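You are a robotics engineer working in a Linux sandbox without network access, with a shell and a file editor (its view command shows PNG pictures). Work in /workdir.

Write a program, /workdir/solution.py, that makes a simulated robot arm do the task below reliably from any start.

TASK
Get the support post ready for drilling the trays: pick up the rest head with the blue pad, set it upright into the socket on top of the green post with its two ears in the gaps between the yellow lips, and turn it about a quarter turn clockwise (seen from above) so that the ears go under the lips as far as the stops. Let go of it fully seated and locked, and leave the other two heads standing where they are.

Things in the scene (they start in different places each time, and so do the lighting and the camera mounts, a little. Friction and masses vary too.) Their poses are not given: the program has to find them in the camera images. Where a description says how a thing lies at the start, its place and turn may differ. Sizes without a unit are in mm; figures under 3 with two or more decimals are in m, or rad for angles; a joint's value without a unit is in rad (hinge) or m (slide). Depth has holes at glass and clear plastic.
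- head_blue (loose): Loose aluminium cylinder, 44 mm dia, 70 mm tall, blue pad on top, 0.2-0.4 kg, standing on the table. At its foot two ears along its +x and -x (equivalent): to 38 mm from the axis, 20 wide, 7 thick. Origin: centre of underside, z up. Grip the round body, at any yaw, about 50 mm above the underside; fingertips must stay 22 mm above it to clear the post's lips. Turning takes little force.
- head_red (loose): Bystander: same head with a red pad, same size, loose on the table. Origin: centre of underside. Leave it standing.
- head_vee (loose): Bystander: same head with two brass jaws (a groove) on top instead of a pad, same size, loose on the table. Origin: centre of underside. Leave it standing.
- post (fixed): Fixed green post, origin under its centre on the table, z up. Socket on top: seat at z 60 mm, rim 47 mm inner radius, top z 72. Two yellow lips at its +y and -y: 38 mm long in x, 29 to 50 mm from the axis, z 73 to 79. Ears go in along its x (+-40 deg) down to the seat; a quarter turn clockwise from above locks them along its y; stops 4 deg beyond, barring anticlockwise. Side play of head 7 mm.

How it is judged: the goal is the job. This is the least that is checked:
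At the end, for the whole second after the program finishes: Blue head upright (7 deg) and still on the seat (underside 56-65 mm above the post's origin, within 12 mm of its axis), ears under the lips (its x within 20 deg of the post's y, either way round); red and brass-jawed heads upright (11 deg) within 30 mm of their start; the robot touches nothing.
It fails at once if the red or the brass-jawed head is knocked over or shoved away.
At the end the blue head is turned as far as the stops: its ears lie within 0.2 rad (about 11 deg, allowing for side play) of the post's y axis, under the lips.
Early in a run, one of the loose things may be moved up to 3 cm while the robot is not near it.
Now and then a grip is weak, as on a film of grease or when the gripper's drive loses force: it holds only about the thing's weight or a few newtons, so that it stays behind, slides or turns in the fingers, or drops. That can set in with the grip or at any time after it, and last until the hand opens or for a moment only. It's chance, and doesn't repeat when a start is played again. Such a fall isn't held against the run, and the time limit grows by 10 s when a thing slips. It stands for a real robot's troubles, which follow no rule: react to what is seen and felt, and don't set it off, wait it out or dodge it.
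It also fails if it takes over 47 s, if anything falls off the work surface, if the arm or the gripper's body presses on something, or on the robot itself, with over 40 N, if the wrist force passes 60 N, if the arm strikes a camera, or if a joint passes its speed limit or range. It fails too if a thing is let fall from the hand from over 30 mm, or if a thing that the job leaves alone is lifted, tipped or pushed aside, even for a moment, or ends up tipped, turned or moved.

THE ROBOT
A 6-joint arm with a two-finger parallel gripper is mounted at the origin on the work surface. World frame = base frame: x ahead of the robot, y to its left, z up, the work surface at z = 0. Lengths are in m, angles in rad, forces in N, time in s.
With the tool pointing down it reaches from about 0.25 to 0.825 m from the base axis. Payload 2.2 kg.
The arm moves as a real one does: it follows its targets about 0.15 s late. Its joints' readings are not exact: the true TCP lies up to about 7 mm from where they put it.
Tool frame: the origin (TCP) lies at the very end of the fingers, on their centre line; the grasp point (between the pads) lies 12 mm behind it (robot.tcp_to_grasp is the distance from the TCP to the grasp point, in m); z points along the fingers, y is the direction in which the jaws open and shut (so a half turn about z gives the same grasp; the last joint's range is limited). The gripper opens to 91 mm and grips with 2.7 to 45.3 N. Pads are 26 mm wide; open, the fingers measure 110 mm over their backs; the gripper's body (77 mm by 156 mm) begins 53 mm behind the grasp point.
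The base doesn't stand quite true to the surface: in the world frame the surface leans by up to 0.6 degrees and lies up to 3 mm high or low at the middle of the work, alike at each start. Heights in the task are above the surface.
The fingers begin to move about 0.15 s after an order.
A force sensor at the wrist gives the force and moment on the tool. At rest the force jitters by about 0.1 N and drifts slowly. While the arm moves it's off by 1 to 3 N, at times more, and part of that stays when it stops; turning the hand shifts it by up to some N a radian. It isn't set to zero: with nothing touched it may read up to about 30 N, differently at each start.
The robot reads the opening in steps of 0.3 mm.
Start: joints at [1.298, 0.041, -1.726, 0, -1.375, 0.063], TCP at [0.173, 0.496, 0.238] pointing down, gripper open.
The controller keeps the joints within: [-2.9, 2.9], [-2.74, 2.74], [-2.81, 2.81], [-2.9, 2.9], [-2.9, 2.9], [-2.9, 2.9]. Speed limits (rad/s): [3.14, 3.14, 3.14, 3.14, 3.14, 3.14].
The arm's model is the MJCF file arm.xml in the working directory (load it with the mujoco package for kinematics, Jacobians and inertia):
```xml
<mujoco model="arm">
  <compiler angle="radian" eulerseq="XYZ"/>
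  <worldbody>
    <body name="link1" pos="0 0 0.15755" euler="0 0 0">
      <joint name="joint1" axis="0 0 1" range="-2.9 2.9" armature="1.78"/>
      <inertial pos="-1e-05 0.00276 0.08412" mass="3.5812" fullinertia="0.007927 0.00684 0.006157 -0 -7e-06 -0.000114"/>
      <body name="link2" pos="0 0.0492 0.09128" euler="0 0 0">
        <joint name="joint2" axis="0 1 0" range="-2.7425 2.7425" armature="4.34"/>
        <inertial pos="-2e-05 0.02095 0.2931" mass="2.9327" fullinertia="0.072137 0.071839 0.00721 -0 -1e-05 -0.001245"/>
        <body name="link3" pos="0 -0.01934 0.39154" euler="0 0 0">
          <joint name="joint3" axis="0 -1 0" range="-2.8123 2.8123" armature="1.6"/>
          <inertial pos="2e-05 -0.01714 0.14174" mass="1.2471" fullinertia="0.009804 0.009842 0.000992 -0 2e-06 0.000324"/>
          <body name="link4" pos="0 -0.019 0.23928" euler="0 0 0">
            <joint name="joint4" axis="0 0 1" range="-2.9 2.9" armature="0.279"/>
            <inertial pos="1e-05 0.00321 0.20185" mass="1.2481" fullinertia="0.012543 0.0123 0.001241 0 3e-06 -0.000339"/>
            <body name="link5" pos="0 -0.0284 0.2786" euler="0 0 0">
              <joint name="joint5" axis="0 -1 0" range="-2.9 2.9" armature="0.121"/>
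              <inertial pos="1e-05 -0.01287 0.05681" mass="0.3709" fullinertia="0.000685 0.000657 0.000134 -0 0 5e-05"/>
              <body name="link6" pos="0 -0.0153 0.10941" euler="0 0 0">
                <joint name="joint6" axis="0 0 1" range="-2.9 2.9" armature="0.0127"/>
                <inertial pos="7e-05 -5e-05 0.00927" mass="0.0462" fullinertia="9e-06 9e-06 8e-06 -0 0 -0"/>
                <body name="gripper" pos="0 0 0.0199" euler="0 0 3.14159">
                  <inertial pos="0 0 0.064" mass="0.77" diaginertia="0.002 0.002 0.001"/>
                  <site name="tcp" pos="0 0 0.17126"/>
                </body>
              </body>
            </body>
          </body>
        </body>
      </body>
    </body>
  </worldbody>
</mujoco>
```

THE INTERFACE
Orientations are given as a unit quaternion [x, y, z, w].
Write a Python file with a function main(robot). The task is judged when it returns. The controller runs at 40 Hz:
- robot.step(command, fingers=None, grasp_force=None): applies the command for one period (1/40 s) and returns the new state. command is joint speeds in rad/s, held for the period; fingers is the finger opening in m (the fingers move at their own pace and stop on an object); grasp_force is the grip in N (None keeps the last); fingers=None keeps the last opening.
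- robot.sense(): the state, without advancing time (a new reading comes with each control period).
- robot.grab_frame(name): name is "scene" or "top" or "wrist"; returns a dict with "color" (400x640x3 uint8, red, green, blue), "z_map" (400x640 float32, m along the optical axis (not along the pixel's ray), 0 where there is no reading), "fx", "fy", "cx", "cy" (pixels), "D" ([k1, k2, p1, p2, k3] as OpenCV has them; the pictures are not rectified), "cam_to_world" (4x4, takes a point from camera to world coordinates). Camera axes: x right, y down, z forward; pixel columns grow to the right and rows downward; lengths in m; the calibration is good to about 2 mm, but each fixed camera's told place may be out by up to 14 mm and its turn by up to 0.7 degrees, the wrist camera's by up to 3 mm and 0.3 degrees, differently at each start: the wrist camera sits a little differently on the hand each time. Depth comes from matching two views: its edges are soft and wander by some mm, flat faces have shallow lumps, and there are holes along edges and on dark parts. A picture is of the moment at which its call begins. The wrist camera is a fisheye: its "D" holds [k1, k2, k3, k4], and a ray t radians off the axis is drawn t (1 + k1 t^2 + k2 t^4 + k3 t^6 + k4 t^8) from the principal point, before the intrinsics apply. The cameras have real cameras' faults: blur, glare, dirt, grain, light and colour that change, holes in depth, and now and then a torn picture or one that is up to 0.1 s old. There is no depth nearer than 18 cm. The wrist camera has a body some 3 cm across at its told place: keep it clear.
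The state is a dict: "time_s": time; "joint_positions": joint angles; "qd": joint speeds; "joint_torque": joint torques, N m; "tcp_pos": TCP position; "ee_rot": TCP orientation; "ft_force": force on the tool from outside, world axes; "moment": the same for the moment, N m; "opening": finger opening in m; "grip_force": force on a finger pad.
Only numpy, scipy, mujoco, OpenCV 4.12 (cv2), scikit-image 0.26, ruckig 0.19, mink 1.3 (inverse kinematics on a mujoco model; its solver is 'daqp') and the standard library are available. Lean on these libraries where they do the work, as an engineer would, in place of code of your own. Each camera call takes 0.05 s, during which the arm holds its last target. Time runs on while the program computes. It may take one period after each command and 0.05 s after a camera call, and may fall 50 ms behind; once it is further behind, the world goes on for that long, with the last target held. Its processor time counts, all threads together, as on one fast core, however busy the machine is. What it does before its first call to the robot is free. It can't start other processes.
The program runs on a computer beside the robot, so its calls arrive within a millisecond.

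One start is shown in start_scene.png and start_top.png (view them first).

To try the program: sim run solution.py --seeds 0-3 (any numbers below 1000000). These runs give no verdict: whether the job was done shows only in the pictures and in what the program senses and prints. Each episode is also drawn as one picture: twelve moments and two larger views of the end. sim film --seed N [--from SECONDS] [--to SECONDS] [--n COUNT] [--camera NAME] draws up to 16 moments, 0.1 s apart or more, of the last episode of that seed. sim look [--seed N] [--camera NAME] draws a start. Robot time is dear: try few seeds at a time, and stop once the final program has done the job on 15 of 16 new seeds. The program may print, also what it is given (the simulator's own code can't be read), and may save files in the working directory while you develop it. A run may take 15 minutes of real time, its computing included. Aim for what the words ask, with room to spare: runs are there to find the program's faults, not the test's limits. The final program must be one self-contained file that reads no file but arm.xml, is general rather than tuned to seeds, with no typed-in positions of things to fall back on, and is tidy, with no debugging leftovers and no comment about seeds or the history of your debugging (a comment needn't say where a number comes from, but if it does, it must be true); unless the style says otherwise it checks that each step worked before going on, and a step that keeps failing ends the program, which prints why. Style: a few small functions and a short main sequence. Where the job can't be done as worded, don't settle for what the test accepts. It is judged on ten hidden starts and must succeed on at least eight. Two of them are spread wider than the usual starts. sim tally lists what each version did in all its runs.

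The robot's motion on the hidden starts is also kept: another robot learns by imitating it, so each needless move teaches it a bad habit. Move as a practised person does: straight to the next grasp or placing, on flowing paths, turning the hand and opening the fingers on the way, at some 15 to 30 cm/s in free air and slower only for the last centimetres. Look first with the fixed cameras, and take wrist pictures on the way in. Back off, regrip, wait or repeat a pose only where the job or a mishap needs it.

View /workdir/start_scene.png

View /workdir/start_top.png

```bash
cd /workdir; ls -la; cat arm.xml | head -5; sim --help; nproc; python -V
```

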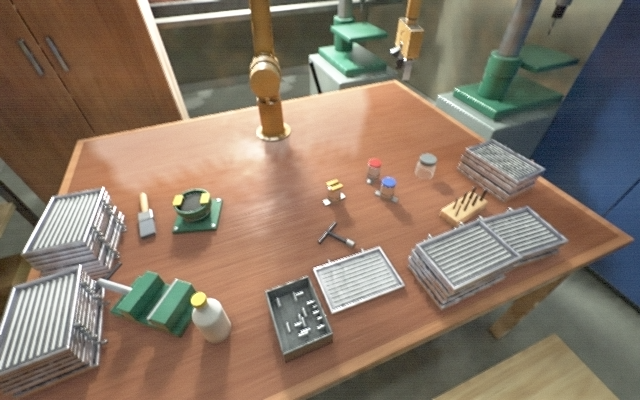

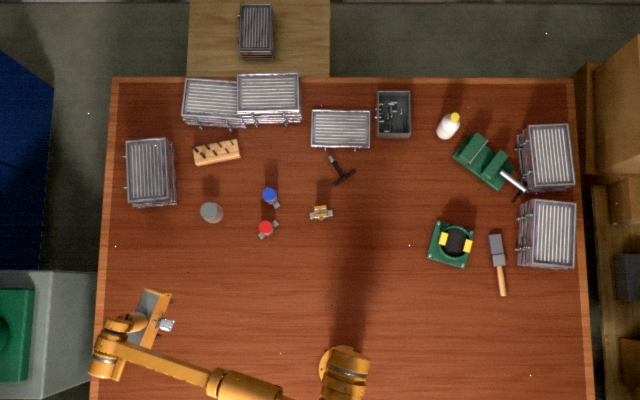

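```text
total 816
drwxr-xr-x  3 agent agent   4096 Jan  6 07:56 .
drwxr-xr-x 23 root  root    4096 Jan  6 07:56 ..
-rw-r--r--  1 agent agent   2060 Jan  1  1970 arm.xml
drwxr-xr-x  2 agent agent   4096 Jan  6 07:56 pics
-rw-r--r--  1 agent agent 422743 Jan  1  1970 start_scene.png
-rw-r--r--  1 agent agent 392106 Jan  1  1970 start_top.png
<mujoco model="arm">
  <compiler angle="radian" eulerseq="XYZ"/>
  <worldbody>
    <body name="link1" pos="0 0 0.15755" euler="0 0 0">
      <joint name="joint1" axis="0 0 1" range="-2.9 2.9" armature="1.78"/>
usage: sim [-h] {run,look,film,tally} ...

positional arguments:
  {run,look,film,tally}

options:
  -h, --help            show this help message and exit
4
Python 3.13.15
```

```bash
cd /workdir; sim run -h; sim look -h; sim film -h; sim tally; ls pics
mkdir -p dev data; cat > dev/cap.py <<'E'
import numpy as np, pickle, time, os
def main(robot):
    s=robot.sense(); print(s, robot.tcp_to_grasp, [a for a in dir(robot) if not a.startswith('_')])
    d={n:robot.grab_frame(n) for n in ('scene','top','wrist')}
    d['s']=s
    for n in ('scene','top','wrist'):
        print(n,{k:v for k,v in d[n].items() if k not in('color','z_map')})
    pickle.dump(d,open('data/cap_%d.pkl'%time.time_ns(),'wb'))
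E
sim run dev/cap.py --seeds 0-5; ls data pics
```

```text
usage: sim run [-h] [--seeds SEEDS] [--film] program

positional arguments:
  program

options:
  -h, --help     show this help message and exit
  --seeds SEEDS
  --film
usage: sim look [-h] [--seed SEED] [--camera CAMERA]

options:
  -h, --help       show this help message and exit
  --seed SEED
  --camera CAMERA
usage: sim film [-h] [--seed SEED] [--from START] [--to STOP] [--n N]
                [--camera CAMERA]

options:
  -h, --help       show this help message and exit
  --seed SEED
  --from START
  --to STOP
  --n N
  --camera CAMERA
no runs yet
seed 0: ran (1.74 s, 0.29 s of it while the program computed)
  peaks (forces smoothed over 0.04 s; joint_speed as a share of its limit): {'wrist_N': 0.02, 'joint_speed': 0.0}
  printed:
    {'time_s': 0.0, 'joint_positions': array([ 1.29759009e+00,  4.16356031e-02, -1.72703099e+00,  1.34639248e-04,
           -1.37458566e+00,  6.25710021e-02]), 'qd': array([ 9.95702099e-04, -4.34428387e-04, -1.31043057e-03, -2.80080332e-04,
           -1.57254086e-03, -2.34053607e-05]), 'joint_torque': array([  0.03971356, -13.91681271,  12.70981481,  -0.51901616,
            -0.05280864,   0.02659614]), 'tcp_pos': array([0.17285408, 0.49530308, 0.23764965]), 'ee_rot': array([ 8.15330323e-01,  5.78995485e-01, -6.86701158e-04,  4.70493265e-04]), 'ft_force': array([ 2.43961951,  4.61034932, -7.71732093]), 'moment': array([ 0.11575172, -0.14641383, -0.05006016]), 'grip_force': 0.0, 'opening': 0.091314} 0.0115 ['MotionError', 'grab_frame', 'sense', 'step', 'tcp_to_grasp']
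    scene {'fx': 290.55555555555554, 'fy': 290.55555555555554, 'cx': 319.77777777777777, 'cy': 199.77777777777777, 'D': array([0., 0., 0., 0., 0.]), 'cam_to_world': array([[ 0.36467728,  0.65215457, -0.66460883,  1.10337568],
           [ 0.93098129, -0.24244834,  0.27293338, -0.23062322],
           [ 0.01686145, -0.71827099, -0.69555911,  0.68292709],
           [ 0.        ,  0.        ,  0.        ,  1.        ]])}
    top {'fx': 502.8888888888889, 'fy': 502.8888888888889, 'cx': 334.5, 'cy': 212.05555555555557, 'D': array([-0.0103,  0.    ,  0.    ,  0.    ,  0.    ]), 'cam_to_world': array([[-0.01300311, -0.9878399 ,  0.15492981,  0.25392559],
           [-0.99986743,  0.01436407,  0.00766808, -0.00372142],
           [-0.00980025, -0.15480956, -0.98789572,  1.6168616 ],
           [ 0.        ,  0.        ,  0.        ,  1.        ]])}
    wrist {'fx': 419.3, 'fy': 419.0, 'cx': 319.5, 'cy': 199.5, 'D': array([-0.012,  0.   ,  0.   ,  0.   ]), 'cam_to_world': array([[ 9.44296064e-01, -3.14903423e-01, -9.56074120e-02,
             1.93932133e-01],
           [-3.29096344e-01, -9.02918304e-01, -2.76467236e-01,
             5.72113719e-01],
           [ 7.34796616e-04,  2.92530972e-01, -9.56255766e-01,
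             3.89761732e-01],
           [ 0.00000000e+00,  0.00000000e+00,  0.00000000e+00,
             1.00000000e+00]])}
seed 1: ran (1.56 s, 0.11 s of it while the program computed)
  peaks (forces smoothed over 0.04 s; joint_speed as a share of its limit): {'wrist_N': 0.02, 'joint_speed': 0.0}
  printed:
    {'time_s': 0.0, 'joint_positions': array([ 1.29760355e+00,  4.16479409e-02, -1.72704976e+00,  1.21238704e-04,
           -1.37458186e+00,  6.26066114e-02]), 'qd': array([-0.00012816,  0.00035782, -0.00107073,  0.00032867,  0.00155482,
            0.00139465]), 'joint_torque': array([  0.05410692, -14.00384928,  12.74266546,  -0.50915916,
             0.02053673,   0.06185593]), 'tcp_pos': array([0.17284948, 0.49529814, 0.23763423]), 'ee_rot': array([ 8.15335966e-01,  5.78987519e-01, -6.93174071e-04,  4.84206128e-04]), 'ft_force': array([ 0.66484231, -4.45122082, -1.99152759]), 'moment': array([-0.04254694,  0.02094769, -0.04918375]), 'grip_force': 0.0, 'opening': 0.091314} 0.0115 ['MotionError', 'grab_frame', 'sense', 'step', 'tcp_to_grasp']
    scene {'fx': 290.55555555555554, 'fy': 290.55555555555554, 'cx': 319.77777777777777, 'cy': 199.77777777777777, 'D': array([0., 0., 0., 0., 0.]), 'cam_to_world': array([[ 0.39587406,  0.62399306, -0.67373317,  1.1096386 ],
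           [ 0.91807614, -0.25255947,  0.30553219, -0.24924463],
           [ 0.02049227, -0.73949062, -0.67285488,  0.63670584],
           [ 0.        ,  0.        ,  0.        ,  1.        ]])}
    top {'fx': 502.8888888888889, 'fy': 502.8888888888889, 'cx': 334.5, 'cy': 212.05555555555557, 'D': array([-0.0103,  0.    ,  0.    ,  0.    ,  0.    ]), 'cam_to_world': array([[-0.01965714, -0.98667067,  0.16153821,  0.22652261],
           [-0.99959813,  0.02269546,  0.01698485,  0.00972512],
           [-0.02042464, -0.16113942, -0.98672029,  1.63169747],
           [ 0.        ,  0.        ,  0.        ,  1.        ]])}
    wrist {'fx': 419.3, 'fy': 419.0, 'cx': 319.5, 'cy': 199.5, 'D': array([-0.012,  0.   ,  0.   ,  0.   ]), 'cam_to_world': array([[ 9.44296146e-01, -3.14903204e-01, -9.56073304e-02,
             1.93934753e-01],
           [-3.29096109e-01, -9.02918254e-01, -2.76467677e-01,
             5.72112395e-01],
           [ 7.34953408e-04,  2.92531363e-01, -9.56255647e-01,
             3.89761875e-01],
           [ 0.00000000e+00,  0.00000000e+00,  0.00000000e+00,
             1.00000000e+00]])}
seed 2: ran (1.77 s, 0.33 s of it while the program computed)
  peaks (forces smoothed over 0.04 s; joint_speed as a share of its limit): {'wrist_N': 0.02, 'joint_speed': 0.0}
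  printed:
    {'time_s': 0.0, 'joint_positions': array([ 1.29762167e+00,  4.16484017e-02, -1.72704110e+00,  1.33383824e-04,
           -1.37459650e+00,  6.26174120e-02]), 'qd': array([-0.00033083, -0.00065688,  0.00135058,  0.00098269,  0.00076734,
           -0.00121842]), 'joint_torque': array([  0.039952  , -14.06235623,  12.70722096,  -0.52033933,
            -0.046786  ,  -0.04776454]), 'tcp_pos': array([0.17283678, 0.49530125, 0.23763787]), 'ee_rot': array([ 8.15334533e-01,  5.78989532e-01, -6.99419313e-04,  4.81613908e-04]), 'ft_force': array([-0.18310675, -1.6501171 , -6.63771006]), 'moment': array([ 0.05534329,  0.09235557, -0.02336424]), 'grip_force': 0.0, 'opening': 0.091314} 0.0115 ['MotionError', 'grab_frame', 'sense', 'step', 'tcp_to_grasp']
    scene {'fx': 290.55555555555554, 'fy': 290.55555555555554, 'cx': 319.77777777777777, 'cy': 199.77777777777777, 'D': array([0., 0., 0., 0., 0.]), 'cam_to_world': array([[ 3.51232869e-01,  6.49821318e-01, -6.74068043e-01,
             1.12012453e+00],
           [ 9.36287576e-01, -2.44556262e-01,  2.52106743e-01,
            -2.17802220e-01],
           [-1.02322436e-03, -7.19669708e-01, -6.94315824e-01,
             6.60893260e-01],
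           [ 0.00000000e+00,  0.00000000e+00,  0.00000000e+00,
             1.00000000e+00]])}
    top {'fx': 502.8888888888889, 'fy': 502.8888888888889, 'cx': 334.5, 'cy': 212.05555555555557, 'D': array([-0.0103,  0.    ,  0.    ,  0.    ,  0.    ]), 'cam_to_world': array([[ 0.01316674, -0.9865711 ,  0.16280078,  0.24496248],
           [-0.99988006, -0.01431842, -0.00590283,  0.02271321],
           [ 0.00815462, -0.16270353, -0.9866413 ,  1.64607727],
           [ 0.        ,  0.        ,  0.        ,  1.        ]])}
    wrist {'fx': 419.3, 'fy': 419.0, 'cx': 319.5, 'cy': 199.5, 'D': array([-0.012,  0.   ,  0.   ,  0.   ]), 'cam_to_world': array([[ 9.44296100e-01, -3.14903340e-01, -9.56073317e-02,
             1.93936571e-01],
           [-3.29096240e-01, -9.02918383e-01, -2.76467102e-01,
             5.72113182e-01],
           [ 7.34796498e-04,  2.92530820e-01, -9.56255813e-01,
             3.89761399e-01],
           [ 0.00000000e+00,  0.00000000e+00,  0.00000000e+00,
             1.00000000e+00]])}
seed 3: ran (1.78 s, 0.33 s of it while the program computed)
  peaks (forces smoothed over 0.04 s; joint_speed as a share of its limit): {'wrist_N': 0.02, 'joint_speed': 0.0}
  printed:
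    {'time_s': 0.0, 'joint_positions': array([ 1.29760861e+00,  4.16459794e-02, -1.72705455e+00,  1.31853895e-04,
           -1.37456374e+00,  6.25995178e-02]), 'qd': array([-0.00059848,  0.00088334,  0.00049494,  0.0013062 , -0.00053848,
           -0.00083677]), 'joint_torque': array([-1.56005205e-02, -1.41606537e+01,  1.26922679e+01, -4.45874655e-01,
           -1.54649971e-02, -9.47172222e-03]), 'tcp_pos': array([0.17284489, 0.49530318, 0.23763237]), 'ee_rot': array([ 8.15333054e-01,  5.78991630e-01, -6.90502481e-04,  4.75350017e-04]), 'ft_force': array([2.19314837, 0.0325714 , 0.28565587]), 'moment': array([-0.00365813, -0.02840012, -0.01061416]), 'grip_force': 0.0, 'opening': 0.091314} 0.0115 ['MotionError', 'grab_frame', 'sense', 'step', 'tcp_to_grasp']
    scene {'fx': 290.55555555555554, 'fy': 290.55555555555554, 'cx': 319.77777777777777, 'cy': 199.77777777777777, 'D': array([0., 0., 0., 0., 0.]), 'cam_to_world': array([[ 0.36024945,  0.65028407, -0.668843  ,  1.1219511 ],
           [ 0.93285257, -0.24917991,  0.26018349, -0.23145386],
           [ 0.00253094, -0.71766287, -0.6963861 ,  0.66261288],
           [ 0.        ,  0.        ,  0.        ,  1.        ]])}
    top {'fx': 502.8888888888889, 'fy': 502.8888888888889, 'cx': 334.5, 'cy': 212.05555555555557, 'D': array([-0.0103,  0.    ,  0.    ,  0.    ,  0.    ]), 'cam_to_world': array([[ 0.02352677, -0.99031709,  0.13681575,  0.25706148],
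           [-0.99968631, -0.02212874,  0.01173057,  0.00642146],
           [-0.00858943, -0.13704881, -0.99052705,  1.64514124],
           [ 0.        ,  0.        ,  0.        ,  1.        ]])}
    wrist {'fx': 419.3, 'fy': 419.0, 'cx': 319.5, 'cy': 199.5, 'D': array([-0.012,  0.   ,  0.   ,  0.   ]), 'cam_to_world': array([[ 9.44296093e-01, -3.14903414e-01, -9.56071609e-02,
             1.93932950e-01],
           [-3.29096261e-01, -9.02918348e-01, -2.76467192e-01,
             5.72112897e-01],
           [ 7.35002940e-04,  2.92530848e-01, -9.56255804e-01,
             3.89762194e-01],
           [ 0.00000000e+00,  0.00000000e+00,  0.00000000e+00,
             1.00000000e+00]])}
seed 4: ran (1.45 s)
  peaks (forces smoothed over 0.04 s; joint_speed as a share of its limit): {'wrist_N': 0.02, 'joint_speed': 0.0}
  printed:
    {'time_s': 0.0, 'joint_positions': array([ 1.29760672e+00,  4.16485077e-02, -1.72704490e+00,  1.42648704e-04,
           -1.37457905e+00,  6.25986001e-02]), 'qd': array([ 5.38472594e-06,  4.56173196e-04, -1.45179427e-04, -3.29124331e-04,
           -9.67530375e-04,  3.63184994e-04]), 'joint_torque': array([  0.02837668, -14.11385501,  12.69197057,  -0.49401807,
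            -0.10614477,  -0.0362745 ]), 'tcp_pos': array([0.17284254, 0.4953029 , 0.23763548]), 'ee_rot': array([ 8.15333944e-01,  5.78990371e-01, -6.97017478e-04,  4.73810274e-04]), 'ft_force': array([-5.50519153, -0.49809474, -1.64359537]), 'moment': array([ 0.00434094,  0.17050897, -0.05377149]), 'grip_force': 0.0, 'opening': 0.091314} 0.0115 ['MotionError', 'grab_frame', 'sense', 'step', 'tcp_to_grasp']
    scene {'fx': 290.55555555555554, 'fy': 290.55555555555554, 'cx': 319.77777777777777, 'cy': 199.77777777777777, 'D': array([0., 0., 0., 0., 0.]), 'cam_to_world': array([[ 3.57273217e-01,  6.26831517e-01, -6.92414686e-01,
             1.11866637e+00],
           [ 9.33999843e-01, -2.40073684e-01,  2.64591987e-01,
            -2.08860987e-01],
           [-3.75947888e-04, -7.41246838e-01, -6.71232436e-01,
             6.69324887e-01],
           [ 0.00000000e+00,  0.00000000e+00,  0.00000000e+00,
             1.00000000e+00]])}
    top {'fx': 502.8888888888889, 'fy': 502.8888888888889, 'cx': 334.5, 'cy': 212.05555555555557, 'D': array([-0.0103,  0.    ,  0.    ,  0.    ,  0.    ]), 'cam_to_world': array([[ 0.00660434, -0.98672234,  0.16228185,  0.22921928],
           [-0.99977376, -0.00323415,  0.02102296, -0.00453753],
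           [-0.02021898, -0.16238398, -0.98652047,  1.63144944],
           [ 0.        ,  0.        ,  0.        ,  1.        ]])}
    wrist {'fx': 419.3, 'fy': 419.0, 'cx': 319.5, 'cy': 199.5, 'D': array([-0.012,  0.   ,  0.   ,  0.   ]), 'cam_to_world': array([[ 9.44296186e-01, -3.14903084e-01, -9.56073302e-02,
             1.93935578e-01],
           [-3.29095995e-01, -9.02918444e-01, -2.76467194e-01,
             5.72112006e-01],
           [ 7.34750082e-04,  2.92530906e-01, -9.56255786e-01,
             3.89762128e-01],
           [ 0.00000000e+00,  0.00000000e+00,  0.00000000e+00,
             1.00000000e+00]])}
seed 5: ran (1.45 s)
  peaks (forces smoothed over 0.04 s; joint_speed as a share of its limit): {'wrist_N': 0.02, 'joint_speed': 0.0}
  printed:
    {'time_s': 0.0, 'joint_positions': array([ 1.29760963e+00,  4.16342328e-02, -1.72704841e+00,  1.11323671e-04,
           -1.37457649e+00,  6.25816842e-02]), 'qd': array([ 6.24621946e-04,  1.78652602e-03, -4.75242283e-04, -1.05423354e-03,
            2.83466739e-04, -4.89583141e-05]), 'joint_torque': array([  0.03494199, -14.23550401,  12.6254898 ,  -0.4634259 ,
            -0.12395911,   0.0309477 ]), 'tcp_pos': array([0.17284993, 0.49530071, 0.23764252]), 'ee_rot': array([ 8.15326436e-01,  5.79000955e-01, -6.82178969e-04,  4.81555508e-04]), 'ft_force': array([ 1.02230174, -5.41079588, -1.06979876]), 'moment': array([-0.32753541, -0.10786391,  0.22430278]), 'grip_force': 0.0, 'opening': 0.091314} 0.0115 ['MotionError', 'grab_frame', 'sense', 'step', 'tcp_to_grasp']
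    scene {'fx': 290.55555555555554, 'fy': 290.55555555555554, 'cx': 319.77777777777777, 'cy': 199.77777777777777, 'D': array([0., 0., 0., 0., 0.]), 'cam_to_world': array([[ 0.36299939,  0.64832028, -0.66926247,  1.11352817],
           [ 0.93157444, -0.23708292,  0.27560979, -0.2375983 ],
           [ 0.02001271, -0.723514  , -0.69001955,  0.66540461],
           [ 0.        ,  0.        ,  0.        ,  1.        ]])}
    top {'fx': 502.8888888888889, 'fy': 502.8888888888889, 'cx': 334.5, 'cy': 212.05555555555557, 'D': array([-0.0103,  0.    ,  0.    ,  0.    ,  0.    ]), 'cam_to_world': array([[-2.14695846e-02, -9.87876839e-01,  1.53747872e-01,
             2.40631641e-01],
           [-9.99768577e-01,  2.10049959e-02, -4.64570345e-03,
             1.90563615e-02],
           [ 1.35990941e-03, -1.53812033e-01, -9.88099190e-01,
             1.62170748e+00],
           [ 0.00000000e+00,  0.00000000e+00,  0.00000000e+00,
             1.00000000e+00]])}
    wrist {'fx': 419.3, 'fy': 419.0, 'cx': 319.5, 'cy': 199.5, 'D': array([-0.012,  0.   ,  0.   ,  0.   ]), 'cam_to_world': array([[ 9.44296186e-01, -3.14903084e-01, -9.56073302e-02,
             1.93934526e-01],
           [-3.29095995e-01, -9.02918444e-01, -2.76467194e-01,
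             5.72113954e-01],
           [ 7.34750082e-04,  2.92530906e-01, -9.56255786e-01,
             3.89761130e-01],
           [ 0.00000000e+00,  0.00000000e+00,  0.00000000e+00,
             1.00000000e+00]])}
6 run
data:
cap_1799222293324788121.pkl
cap_1799222293725802562.pkl
cap_1799222294093161776.pkl
cap_1799222294575712750.pkl
cap_1799222300587719100.pkl
cap_1799222301892112179.pkl

pics:
```

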